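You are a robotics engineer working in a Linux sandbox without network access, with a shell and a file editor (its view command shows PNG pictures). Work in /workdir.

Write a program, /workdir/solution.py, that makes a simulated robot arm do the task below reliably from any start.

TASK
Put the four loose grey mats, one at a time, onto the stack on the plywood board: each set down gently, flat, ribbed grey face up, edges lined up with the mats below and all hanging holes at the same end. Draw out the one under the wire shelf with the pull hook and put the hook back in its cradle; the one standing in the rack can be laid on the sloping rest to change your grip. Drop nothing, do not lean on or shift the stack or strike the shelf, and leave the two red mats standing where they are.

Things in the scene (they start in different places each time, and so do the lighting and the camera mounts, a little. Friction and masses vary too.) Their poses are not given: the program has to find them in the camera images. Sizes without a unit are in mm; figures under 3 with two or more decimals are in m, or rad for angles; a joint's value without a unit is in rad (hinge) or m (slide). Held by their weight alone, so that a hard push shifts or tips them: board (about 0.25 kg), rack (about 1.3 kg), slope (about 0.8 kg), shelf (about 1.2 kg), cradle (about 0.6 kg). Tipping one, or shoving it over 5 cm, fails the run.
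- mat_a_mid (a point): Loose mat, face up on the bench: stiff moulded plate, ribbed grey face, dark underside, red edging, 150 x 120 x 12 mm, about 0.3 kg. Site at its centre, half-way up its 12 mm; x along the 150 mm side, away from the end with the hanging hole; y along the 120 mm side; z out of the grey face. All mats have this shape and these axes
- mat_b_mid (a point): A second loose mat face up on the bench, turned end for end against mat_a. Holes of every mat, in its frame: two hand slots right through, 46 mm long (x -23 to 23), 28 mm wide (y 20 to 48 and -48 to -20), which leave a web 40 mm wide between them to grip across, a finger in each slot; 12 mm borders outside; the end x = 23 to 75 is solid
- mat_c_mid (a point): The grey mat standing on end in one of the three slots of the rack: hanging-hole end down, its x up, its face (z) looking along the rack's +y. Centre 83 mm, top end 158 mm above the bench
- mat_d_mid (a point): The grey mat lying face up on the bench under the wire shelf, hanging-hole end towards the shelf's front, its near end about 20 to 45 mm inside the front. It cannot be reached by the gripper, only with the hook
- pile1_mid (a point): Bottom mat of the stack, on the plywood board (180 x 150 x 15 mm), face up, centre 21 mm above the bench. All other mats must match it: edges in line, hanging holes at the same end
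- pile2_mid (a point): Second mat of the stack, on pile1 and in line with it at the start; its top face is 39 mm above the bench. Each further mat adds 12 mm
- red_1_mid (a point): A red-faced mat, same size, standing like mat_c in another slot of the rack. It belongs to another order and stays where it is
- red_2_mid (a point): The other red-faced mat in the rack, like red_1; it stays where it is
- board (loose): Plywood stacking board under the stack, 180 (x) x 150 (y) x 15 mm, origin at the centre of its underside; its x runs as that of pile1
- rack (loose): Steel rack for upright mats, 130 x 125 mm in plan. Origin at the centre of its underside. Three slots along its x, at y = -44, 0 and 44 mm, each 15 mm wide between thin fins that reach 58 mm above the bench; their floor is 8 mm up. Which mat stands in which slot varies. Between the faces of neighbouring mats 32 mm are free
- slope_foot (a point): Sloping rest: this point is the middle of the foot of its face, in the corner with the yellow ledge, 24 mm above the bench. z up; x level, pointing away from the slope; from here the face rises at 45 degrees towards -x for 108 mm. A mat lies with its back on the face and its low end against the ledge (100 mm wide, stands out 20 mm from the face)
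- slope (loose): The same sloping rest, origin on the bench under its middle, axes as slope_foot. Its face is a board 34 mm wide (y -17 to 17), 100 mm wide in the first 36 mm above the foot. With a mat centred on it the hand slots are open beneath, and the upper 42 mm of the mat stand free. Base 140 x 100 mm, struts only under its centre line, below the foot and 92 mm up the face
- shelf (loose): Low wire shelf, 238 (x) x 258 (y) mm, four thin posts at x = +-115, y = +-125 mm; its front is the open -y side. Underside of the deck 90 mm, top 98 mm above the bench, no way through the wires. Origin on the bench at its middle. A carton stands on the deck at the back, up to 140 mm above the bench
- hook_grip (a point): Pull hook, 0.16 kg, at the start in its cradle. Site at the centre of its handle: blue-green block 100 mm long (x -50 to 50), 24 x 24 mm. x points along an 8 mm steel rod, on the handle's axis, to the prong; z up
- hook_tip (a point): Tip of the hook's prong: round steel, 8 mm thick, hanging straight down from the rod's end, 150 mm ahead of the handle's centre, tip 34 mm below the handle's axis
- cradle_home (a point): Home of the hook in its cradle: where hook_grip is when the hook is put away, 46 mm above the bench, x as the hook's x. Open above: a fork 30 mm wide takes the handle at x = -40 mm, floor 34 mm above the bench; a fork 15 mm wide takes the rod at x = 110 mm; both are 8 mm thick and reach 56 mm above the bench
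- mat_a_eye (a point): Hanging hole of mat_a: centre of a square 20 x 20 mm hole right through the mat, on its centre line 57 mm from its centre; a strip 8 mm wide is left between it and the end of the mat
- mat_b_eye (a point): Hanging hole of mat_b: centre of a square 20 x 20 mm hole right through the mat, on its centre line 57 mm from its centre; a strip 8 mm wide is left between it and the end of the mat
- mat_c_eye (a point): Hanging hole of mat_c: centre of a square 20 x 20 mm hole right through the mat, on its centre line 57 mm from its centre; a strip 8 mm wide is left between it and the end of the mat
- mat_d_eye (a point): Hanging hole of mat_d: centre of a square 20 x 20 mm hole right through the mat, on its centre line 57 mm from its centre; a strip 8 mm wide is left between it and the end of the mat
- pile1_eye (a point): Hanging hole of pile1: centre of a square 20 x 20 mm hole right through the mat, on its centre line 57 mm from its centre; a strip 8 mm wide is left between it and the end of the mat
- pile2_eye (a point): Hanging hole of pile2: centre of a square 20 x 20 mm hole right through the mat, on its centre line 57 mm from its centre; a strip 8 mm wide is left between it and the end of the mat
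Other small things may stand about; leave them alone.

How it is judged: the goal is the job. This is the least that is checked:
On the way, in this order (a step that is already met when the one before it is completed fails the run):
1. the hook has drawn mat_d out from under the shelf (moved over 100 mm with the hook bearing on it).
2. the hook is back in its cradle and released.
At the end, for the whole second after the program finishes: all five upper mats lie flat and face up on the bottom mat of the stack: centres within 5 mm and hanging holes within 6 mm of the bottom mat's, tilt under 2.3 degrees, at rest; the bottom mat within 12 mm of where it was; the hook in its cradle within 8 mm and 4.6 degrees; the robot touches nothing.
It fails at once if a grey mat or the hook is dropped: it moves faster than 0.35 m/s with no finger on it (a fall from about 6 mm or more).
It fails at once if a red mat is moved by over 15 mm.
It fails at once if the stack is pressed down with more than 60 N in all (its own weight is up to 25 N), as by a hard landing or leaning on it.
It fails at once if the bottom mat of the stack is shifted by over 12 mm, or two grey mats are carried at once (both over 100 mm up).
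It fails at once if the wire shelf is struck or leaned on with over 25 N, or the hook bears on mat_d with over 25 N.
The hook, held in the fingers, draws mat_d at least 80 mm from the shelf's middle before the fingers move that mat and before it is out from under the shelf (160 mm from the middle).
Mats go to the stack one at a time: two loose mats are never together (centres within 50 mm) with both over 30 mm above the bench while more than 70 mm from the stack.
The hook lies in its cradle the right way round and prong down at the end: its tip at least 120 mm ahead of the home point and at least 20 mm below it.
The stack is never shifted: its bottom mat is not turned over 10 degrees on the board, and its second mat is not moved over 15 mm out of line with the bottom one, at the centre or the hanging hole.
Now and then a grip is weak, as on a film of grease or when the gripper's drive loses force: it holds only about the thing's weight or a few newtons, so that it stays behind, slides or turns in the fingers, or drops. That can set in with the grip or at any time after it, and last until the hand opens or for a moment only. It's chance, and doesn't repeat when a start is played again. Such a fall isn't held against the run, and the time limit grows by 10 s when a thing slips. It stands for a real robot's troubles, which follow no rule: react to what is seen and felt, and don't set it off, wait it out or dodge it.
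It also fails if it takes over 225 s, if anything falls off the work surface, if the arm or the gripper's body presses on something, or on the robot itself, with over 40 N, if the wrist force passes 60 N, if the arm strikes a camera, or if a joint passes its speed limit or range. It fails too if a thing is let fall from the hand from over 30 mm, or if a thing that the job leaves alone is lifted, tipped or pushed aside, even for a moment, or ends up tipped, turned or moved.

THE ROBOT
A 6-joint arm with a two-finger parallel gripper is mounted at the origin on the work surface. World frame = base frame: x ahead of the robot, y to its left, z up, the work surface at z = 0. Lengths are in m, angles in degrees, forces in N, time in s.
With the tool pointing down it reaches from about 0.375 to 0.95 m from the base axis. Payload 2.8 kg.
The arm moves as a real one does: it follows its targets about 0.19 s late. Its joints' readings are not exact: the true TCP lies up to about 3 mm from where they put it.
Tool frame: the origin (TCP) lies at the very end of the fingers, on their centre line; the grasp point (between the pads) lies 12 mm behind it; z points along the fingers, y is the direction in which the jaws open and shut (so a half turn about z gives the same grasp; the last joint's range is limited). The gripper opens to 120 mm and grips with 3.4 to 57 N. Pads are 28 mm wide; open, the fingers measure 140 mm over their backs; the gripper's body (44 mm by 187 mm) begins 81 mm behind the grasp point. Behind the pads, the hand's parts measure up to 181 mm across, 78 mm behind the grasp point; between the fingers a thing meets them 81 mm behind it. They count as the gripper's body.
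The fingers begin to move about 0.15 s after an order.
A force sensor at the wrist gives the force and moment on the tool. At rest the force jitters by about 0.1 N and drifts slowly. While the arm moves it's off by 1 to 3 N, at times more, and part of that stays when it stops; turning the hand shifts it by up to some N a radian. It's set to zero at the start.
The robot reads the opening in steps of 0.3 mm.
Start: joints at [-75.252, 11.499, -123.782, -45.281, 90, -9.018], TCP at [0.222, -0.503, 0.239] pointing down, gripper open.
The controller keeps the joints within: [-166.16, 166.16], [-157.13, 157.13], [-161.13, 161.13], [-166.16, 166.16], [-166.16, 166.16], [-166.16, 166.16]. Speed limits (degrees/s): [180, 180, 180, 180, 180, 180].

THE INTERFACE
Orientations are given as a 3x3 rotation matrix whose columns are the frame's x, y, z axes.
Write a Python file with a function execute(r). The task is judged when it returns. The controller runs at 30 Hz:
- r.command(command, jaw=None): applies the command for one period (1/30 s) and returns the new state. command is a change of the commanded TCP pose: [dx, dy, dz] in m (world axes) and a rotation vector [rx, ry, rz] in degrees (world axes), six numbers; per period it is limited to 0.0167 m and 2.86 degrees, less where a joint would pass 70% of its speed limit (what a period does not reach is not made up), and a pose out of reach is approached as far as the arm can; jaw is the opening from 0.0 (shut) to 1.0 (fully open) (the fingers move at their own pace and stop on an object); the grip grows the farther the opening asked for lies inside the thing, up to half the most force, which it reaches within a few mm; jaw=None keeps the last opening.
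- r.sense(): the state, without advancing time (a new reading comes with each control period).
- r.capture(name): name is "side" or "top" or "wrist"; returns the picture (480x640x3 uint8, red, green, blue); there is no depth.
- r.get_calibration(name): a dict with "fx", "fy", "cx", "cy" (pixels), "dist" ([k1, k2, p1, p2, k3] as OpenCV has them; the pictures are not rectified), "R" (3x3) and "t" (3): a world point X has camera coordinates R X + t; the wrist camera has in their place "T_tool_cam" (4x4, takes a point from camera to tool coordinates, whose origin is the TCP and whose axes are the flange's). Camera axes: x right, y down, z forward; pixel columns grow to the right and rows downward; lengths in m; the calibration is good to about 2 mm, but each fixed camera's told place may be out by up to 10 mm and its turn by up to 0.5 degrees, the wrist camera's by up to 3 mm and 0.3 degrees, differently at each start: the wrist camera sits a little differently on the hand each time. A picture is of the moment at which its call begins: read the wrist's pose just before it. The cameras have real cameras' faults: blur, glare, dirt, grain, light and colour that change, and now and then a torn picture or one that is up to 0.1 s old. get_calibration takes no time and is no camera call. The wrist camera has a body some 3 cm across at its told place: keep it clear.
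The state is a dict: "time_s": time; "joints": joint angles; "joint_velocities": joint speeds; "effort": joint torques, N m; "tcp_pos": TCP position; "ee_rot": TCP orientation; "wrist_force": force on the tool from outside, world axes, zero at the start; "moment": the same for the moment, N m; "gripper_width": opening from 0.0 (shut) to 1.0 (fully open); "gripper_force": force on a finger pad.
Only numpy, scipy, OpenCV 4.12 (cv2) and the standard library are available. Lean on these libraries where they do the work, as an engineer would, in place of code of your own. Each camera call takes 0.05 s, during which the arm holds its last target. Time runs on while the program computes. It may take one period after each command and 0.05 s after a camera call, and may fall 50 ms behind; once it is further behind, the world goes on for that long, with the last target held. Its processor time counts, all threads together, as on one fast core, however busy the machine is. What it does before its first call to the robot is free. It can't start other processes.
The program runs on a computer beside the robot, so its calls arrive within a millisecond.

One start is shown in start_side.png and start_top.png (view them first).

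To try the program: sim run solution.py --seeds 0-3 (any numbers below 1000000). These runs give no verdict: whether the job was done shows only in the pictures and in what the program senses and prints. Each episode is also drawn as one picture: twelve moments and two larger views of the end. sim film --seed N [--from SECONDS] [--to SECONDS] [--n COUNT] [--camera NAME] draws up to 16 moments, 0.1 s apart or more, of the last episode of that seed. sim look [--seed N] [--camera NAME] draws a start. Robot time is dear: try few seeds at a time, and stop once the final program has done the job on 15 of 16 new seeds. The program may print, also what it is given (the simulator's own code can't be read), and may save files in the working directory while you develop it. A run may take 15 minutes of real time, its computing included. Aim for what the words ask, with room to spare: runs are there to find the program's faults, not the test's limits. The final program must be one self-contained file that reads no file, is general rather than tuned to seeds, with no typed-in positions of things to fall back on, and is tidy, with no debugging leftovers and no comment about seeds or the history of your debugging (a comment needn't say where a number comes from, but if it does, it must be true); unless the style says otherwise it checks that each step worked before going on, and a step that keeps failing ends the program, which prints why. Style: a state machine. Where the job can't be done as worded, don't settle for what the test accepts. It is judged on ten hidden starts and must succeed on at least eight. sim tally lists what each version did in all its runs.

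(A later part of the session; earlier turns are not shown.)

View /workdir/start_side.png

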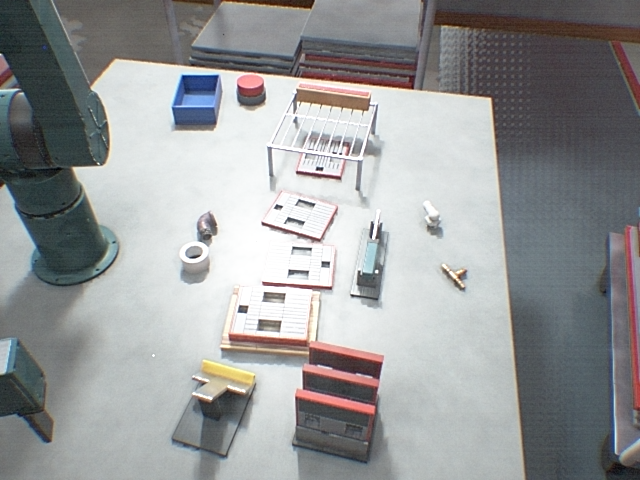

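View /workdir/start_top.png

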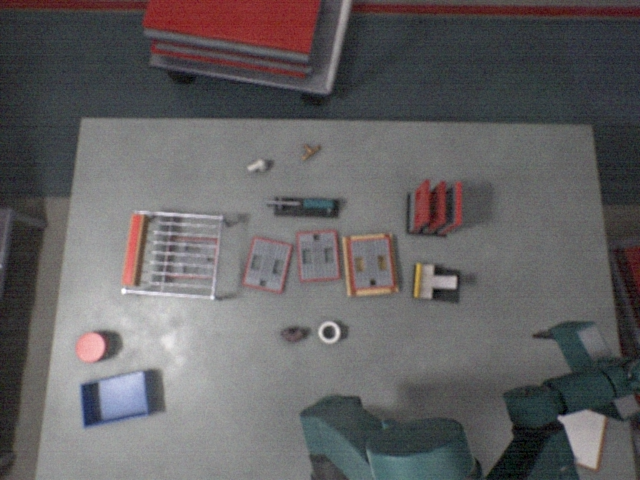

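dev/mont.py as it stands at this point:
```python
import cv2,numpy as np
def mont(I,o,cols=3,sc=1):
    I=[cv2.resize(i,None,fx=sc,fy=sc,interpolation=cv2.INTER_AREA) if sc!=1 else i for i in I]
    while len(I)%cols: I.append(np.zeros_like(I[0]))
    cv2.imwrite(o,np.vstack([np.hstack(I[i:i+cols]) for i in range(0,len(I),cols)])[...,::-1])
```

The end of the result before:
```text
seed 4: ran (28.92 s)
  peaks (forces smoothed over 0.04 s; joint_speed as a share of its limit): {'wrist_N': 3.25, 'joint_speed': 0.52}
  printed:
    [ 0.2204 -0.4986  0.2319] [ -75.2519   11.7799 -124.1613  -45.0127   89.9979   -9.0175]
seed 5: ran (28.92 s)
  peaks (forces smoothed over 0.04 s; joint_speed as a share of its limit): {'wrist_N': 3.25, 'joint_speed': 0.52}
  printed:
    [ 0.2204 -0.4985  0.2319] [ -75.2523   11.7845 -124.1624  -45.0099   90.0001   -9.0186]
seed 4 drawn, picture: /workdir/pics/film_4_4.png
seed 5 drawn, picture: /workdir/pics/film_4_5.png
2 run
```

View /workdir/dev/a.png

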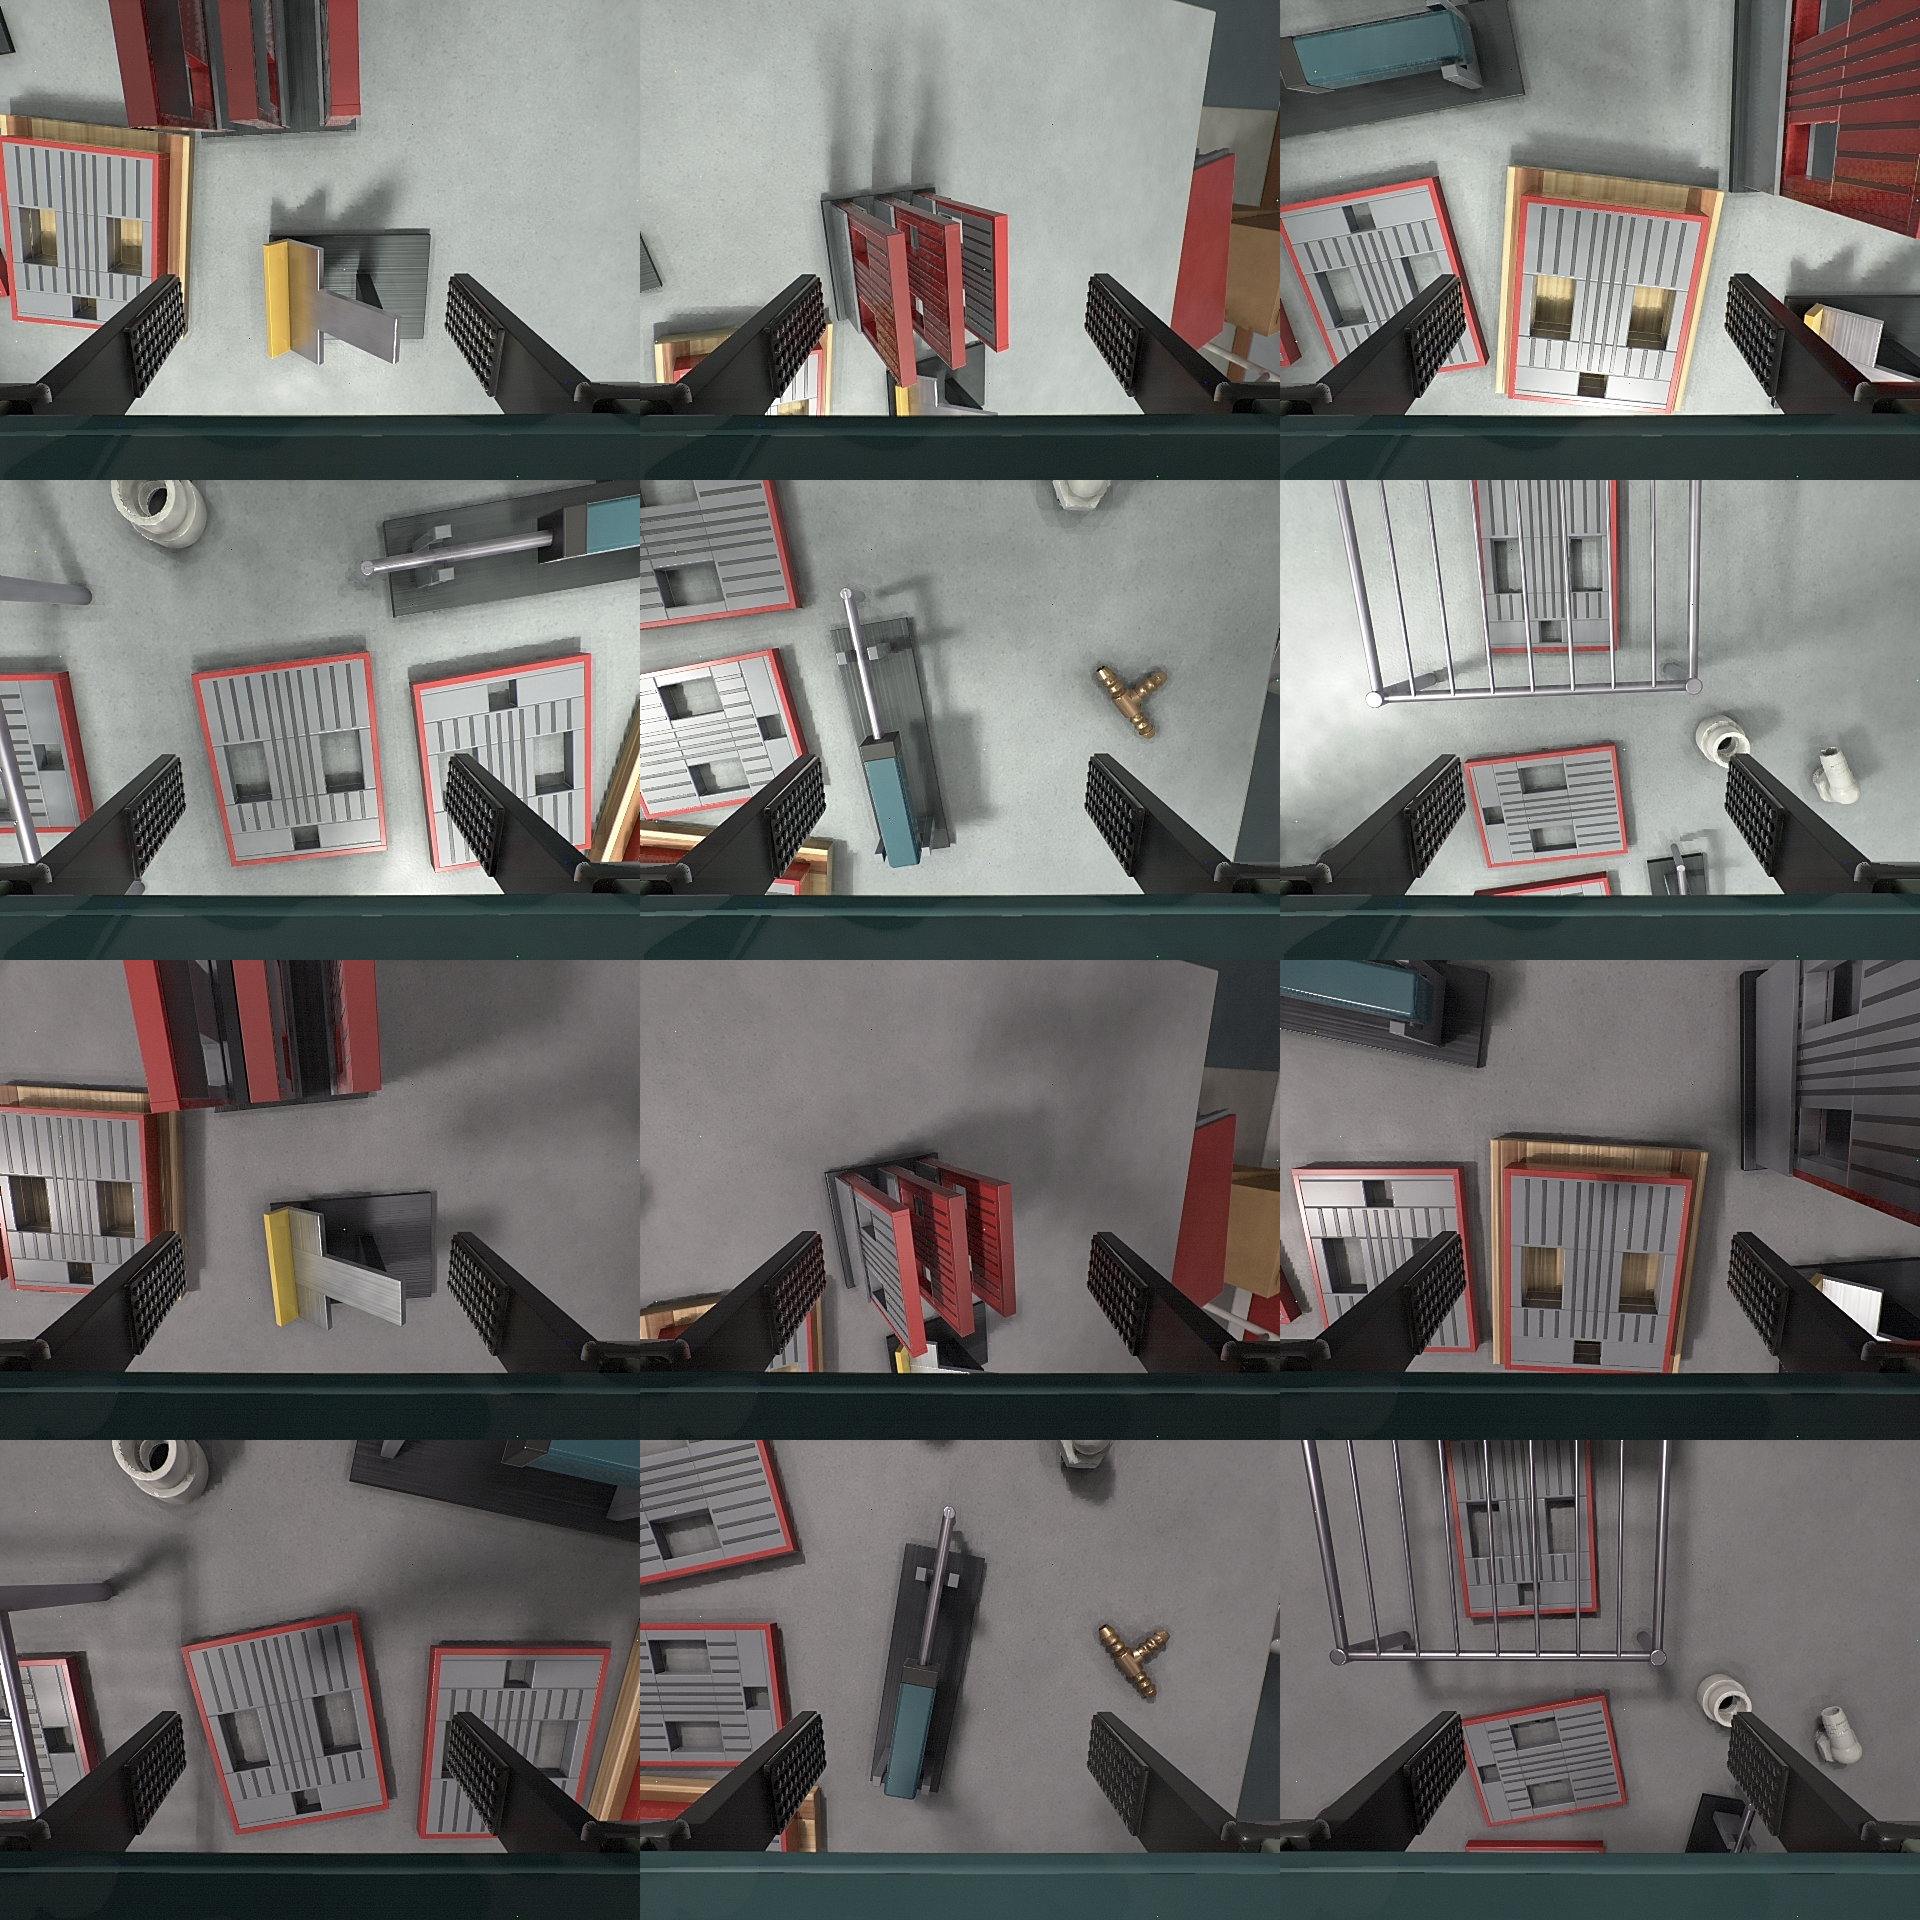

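```bash
cd /workdir/dev; cat > rect.py <<'E'
import pickle,numpy as np,cv2
from mont import mont
def cam(cal,n,s):
    c=cal[n];K=np.array([[c['fx'],0,c['cx']],[0,c['fy'],c['cy']],[0,0,1]])
    if n=='wrist':
        T=np.eye(4);T[:3,:3]=s['ee_rot'];T[:3,3]=s['tcp_pos'];T=np.linalg.inv(T@c['T_tool_cam']);return K,c['dist'],T[:3,:3],T[:3,3]
    return K,c['dist'],c['R'],c['t']
def rect(img,C,cx,cy,z,half,res):
    g=np.arange(-half,half,res);X,Y=np.meshgrid(cx+g,cy-g)
    P=np.stack([X,Y,X*0+z],-1).reshape(-1,3)
    uv=cv2.projectPoints(P,cv2.Rodrigues(C[2])[0],C[3],C[0],C[1])[0].reshape(*X.shape,2).astype('f4')
    return cv2.remap(img,uv,None,cv2.INTER_CUBIC)
if __name__=='__main__':
  cal,l,S=pickle.load(open('sv1.pkl','rb'));D={x[1]:x for x in S}
  I=[]
  for t,cx,cy,z in [('mat2',.545,.2,.012),('stack1',.53,-.1,.039),('stack2',.53,-.1,.039),('slope',.5,-.3,.038),('hook1',.7,.09,.058),('rack0',.68,-.28,.158)]:
    n,_,s,im=D[t];I.append(rect(im,cam(cal,n,s),cx,cy,z,.128,.0004))
  mont(I,'a.png')
  I=[]
  for k in range(3):
    cal,l,S=pickle.load(open('sv%d.pkl'%k,'rb'))
    for n,_,s,im in S[:2]:
        I.append(np.rot90(rect(im,cam(cal,n,s),.55,.1,.012,.6,.00125))[200:760])
  mont(I,'b.png',2)
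E
python3 rect.py
```

View /workdir/dev/a.png

View /workdir/dev/b.png

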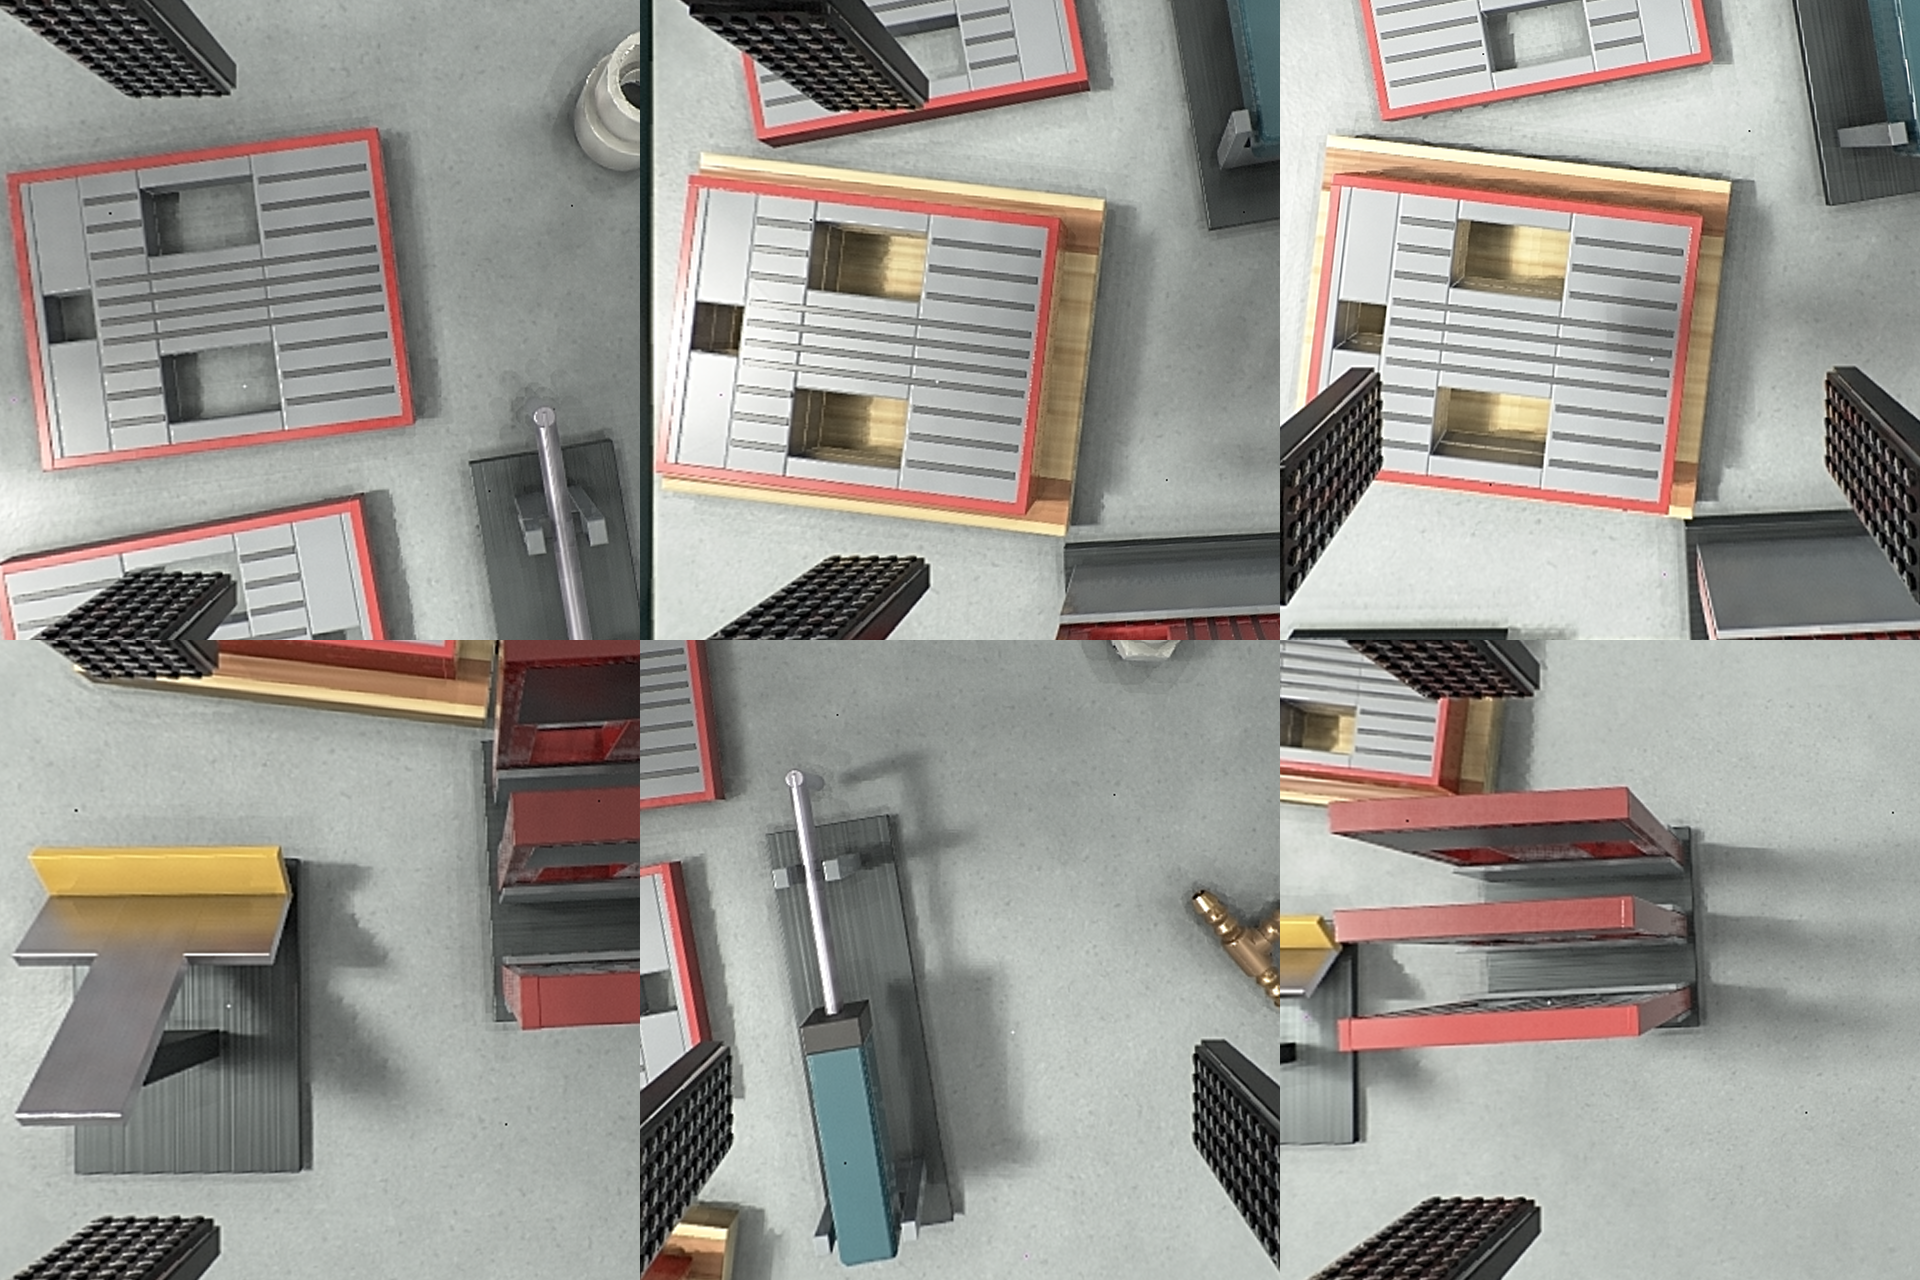

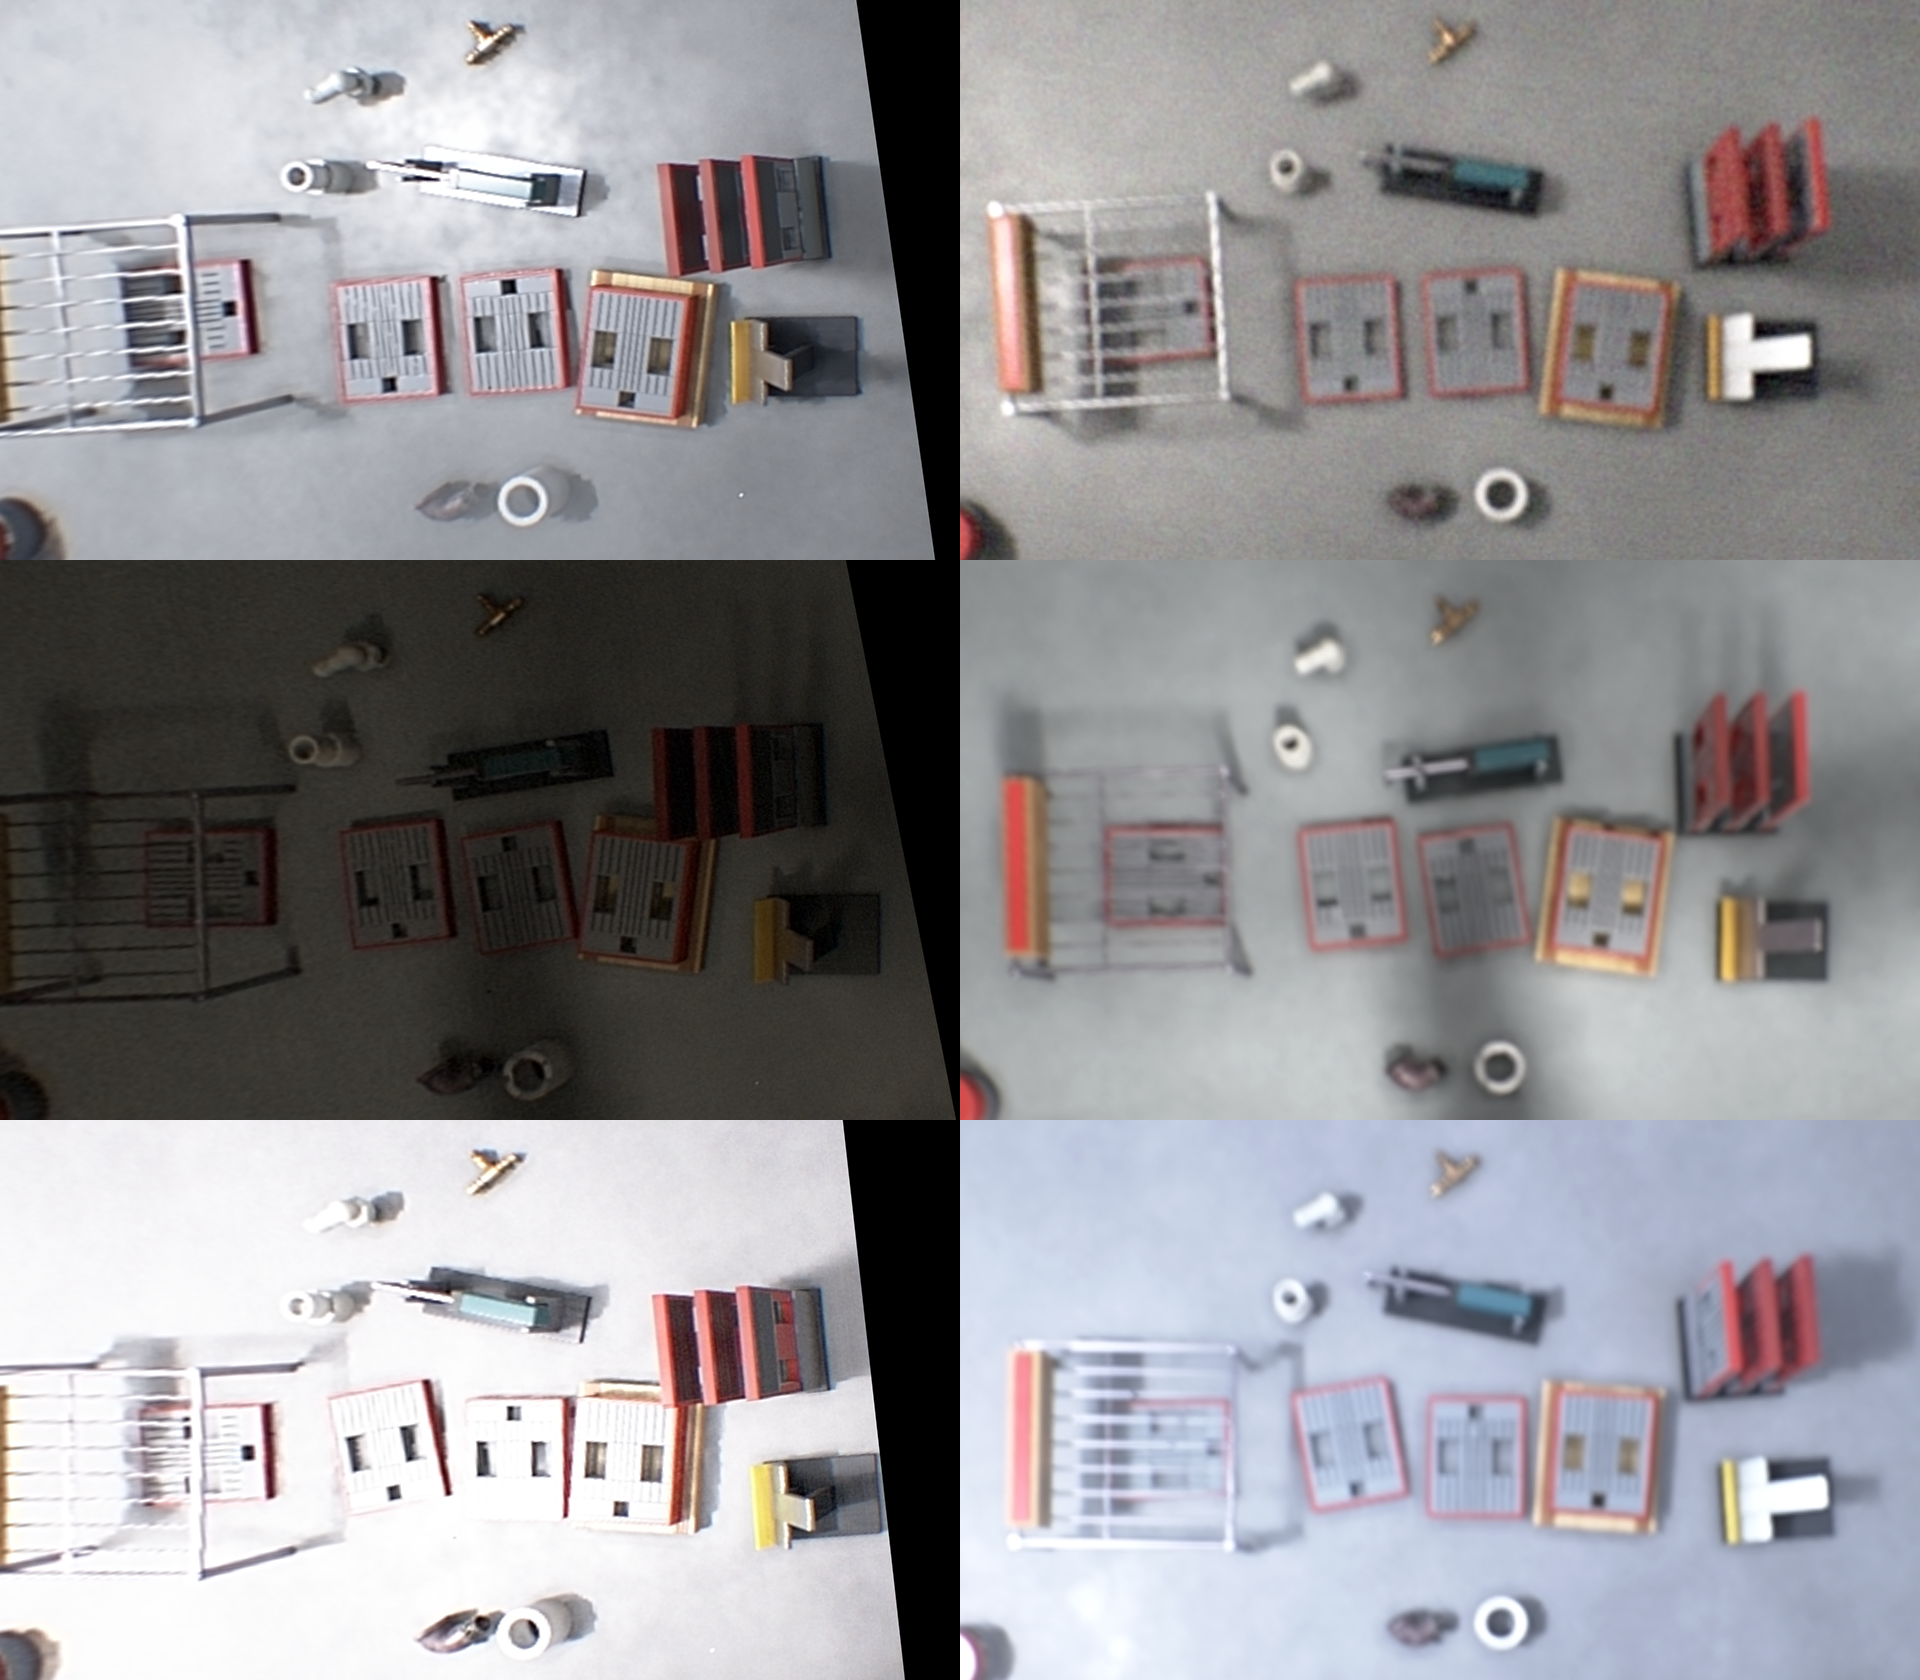

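```bash
cd /workdir; cat > dev/snap.py <<'E'
import pickle,os
def execute(r):
    cal={n:r.get_calibration(n) for n in ['side','top','wrist']}
    d={n:[r.capture(n) for i in range(3)] for n in ['top','side']}
    k=len([f for f in os.listdir('/workdir/dev') if f.startswith('snap_')])
    pickle.dump((cal,d),open('/workdir/dev/snap_%02d_%d.pkl'%(k,int(cal['top']['t'][0]*1e5)),'wb'))
E
time sim run dev/snap.py --seeds 10-29 | tail -3; ls dev | grep -c snap_
cd dev; python3 -c "
import pickle,glob,numpy as np
from rect import *
I=[]
for f in sorted(glob.glob('snap_*.pkl')):
    cal,d=pickle.load(open(f,'rb'))
    I.append(np.rot90(rect(np.median(d['top'],0).astype('u1'),cam(cal,'top',None),.55,.1,.012,.62,.002))[140:470])
mont(I,'a.png',3)"
```

View /workdir/dev/a.png

```text
seed 29: ran (1.6 s)
  peaks (forces smoothed over 0.04 s; joint_speed as a share of its limit): {'wrist_N': 1.14, 'joint_speed': 0.01}
20 run
20

real	0m49.643s
user	0m0.044s
sys	0m0.007s
```

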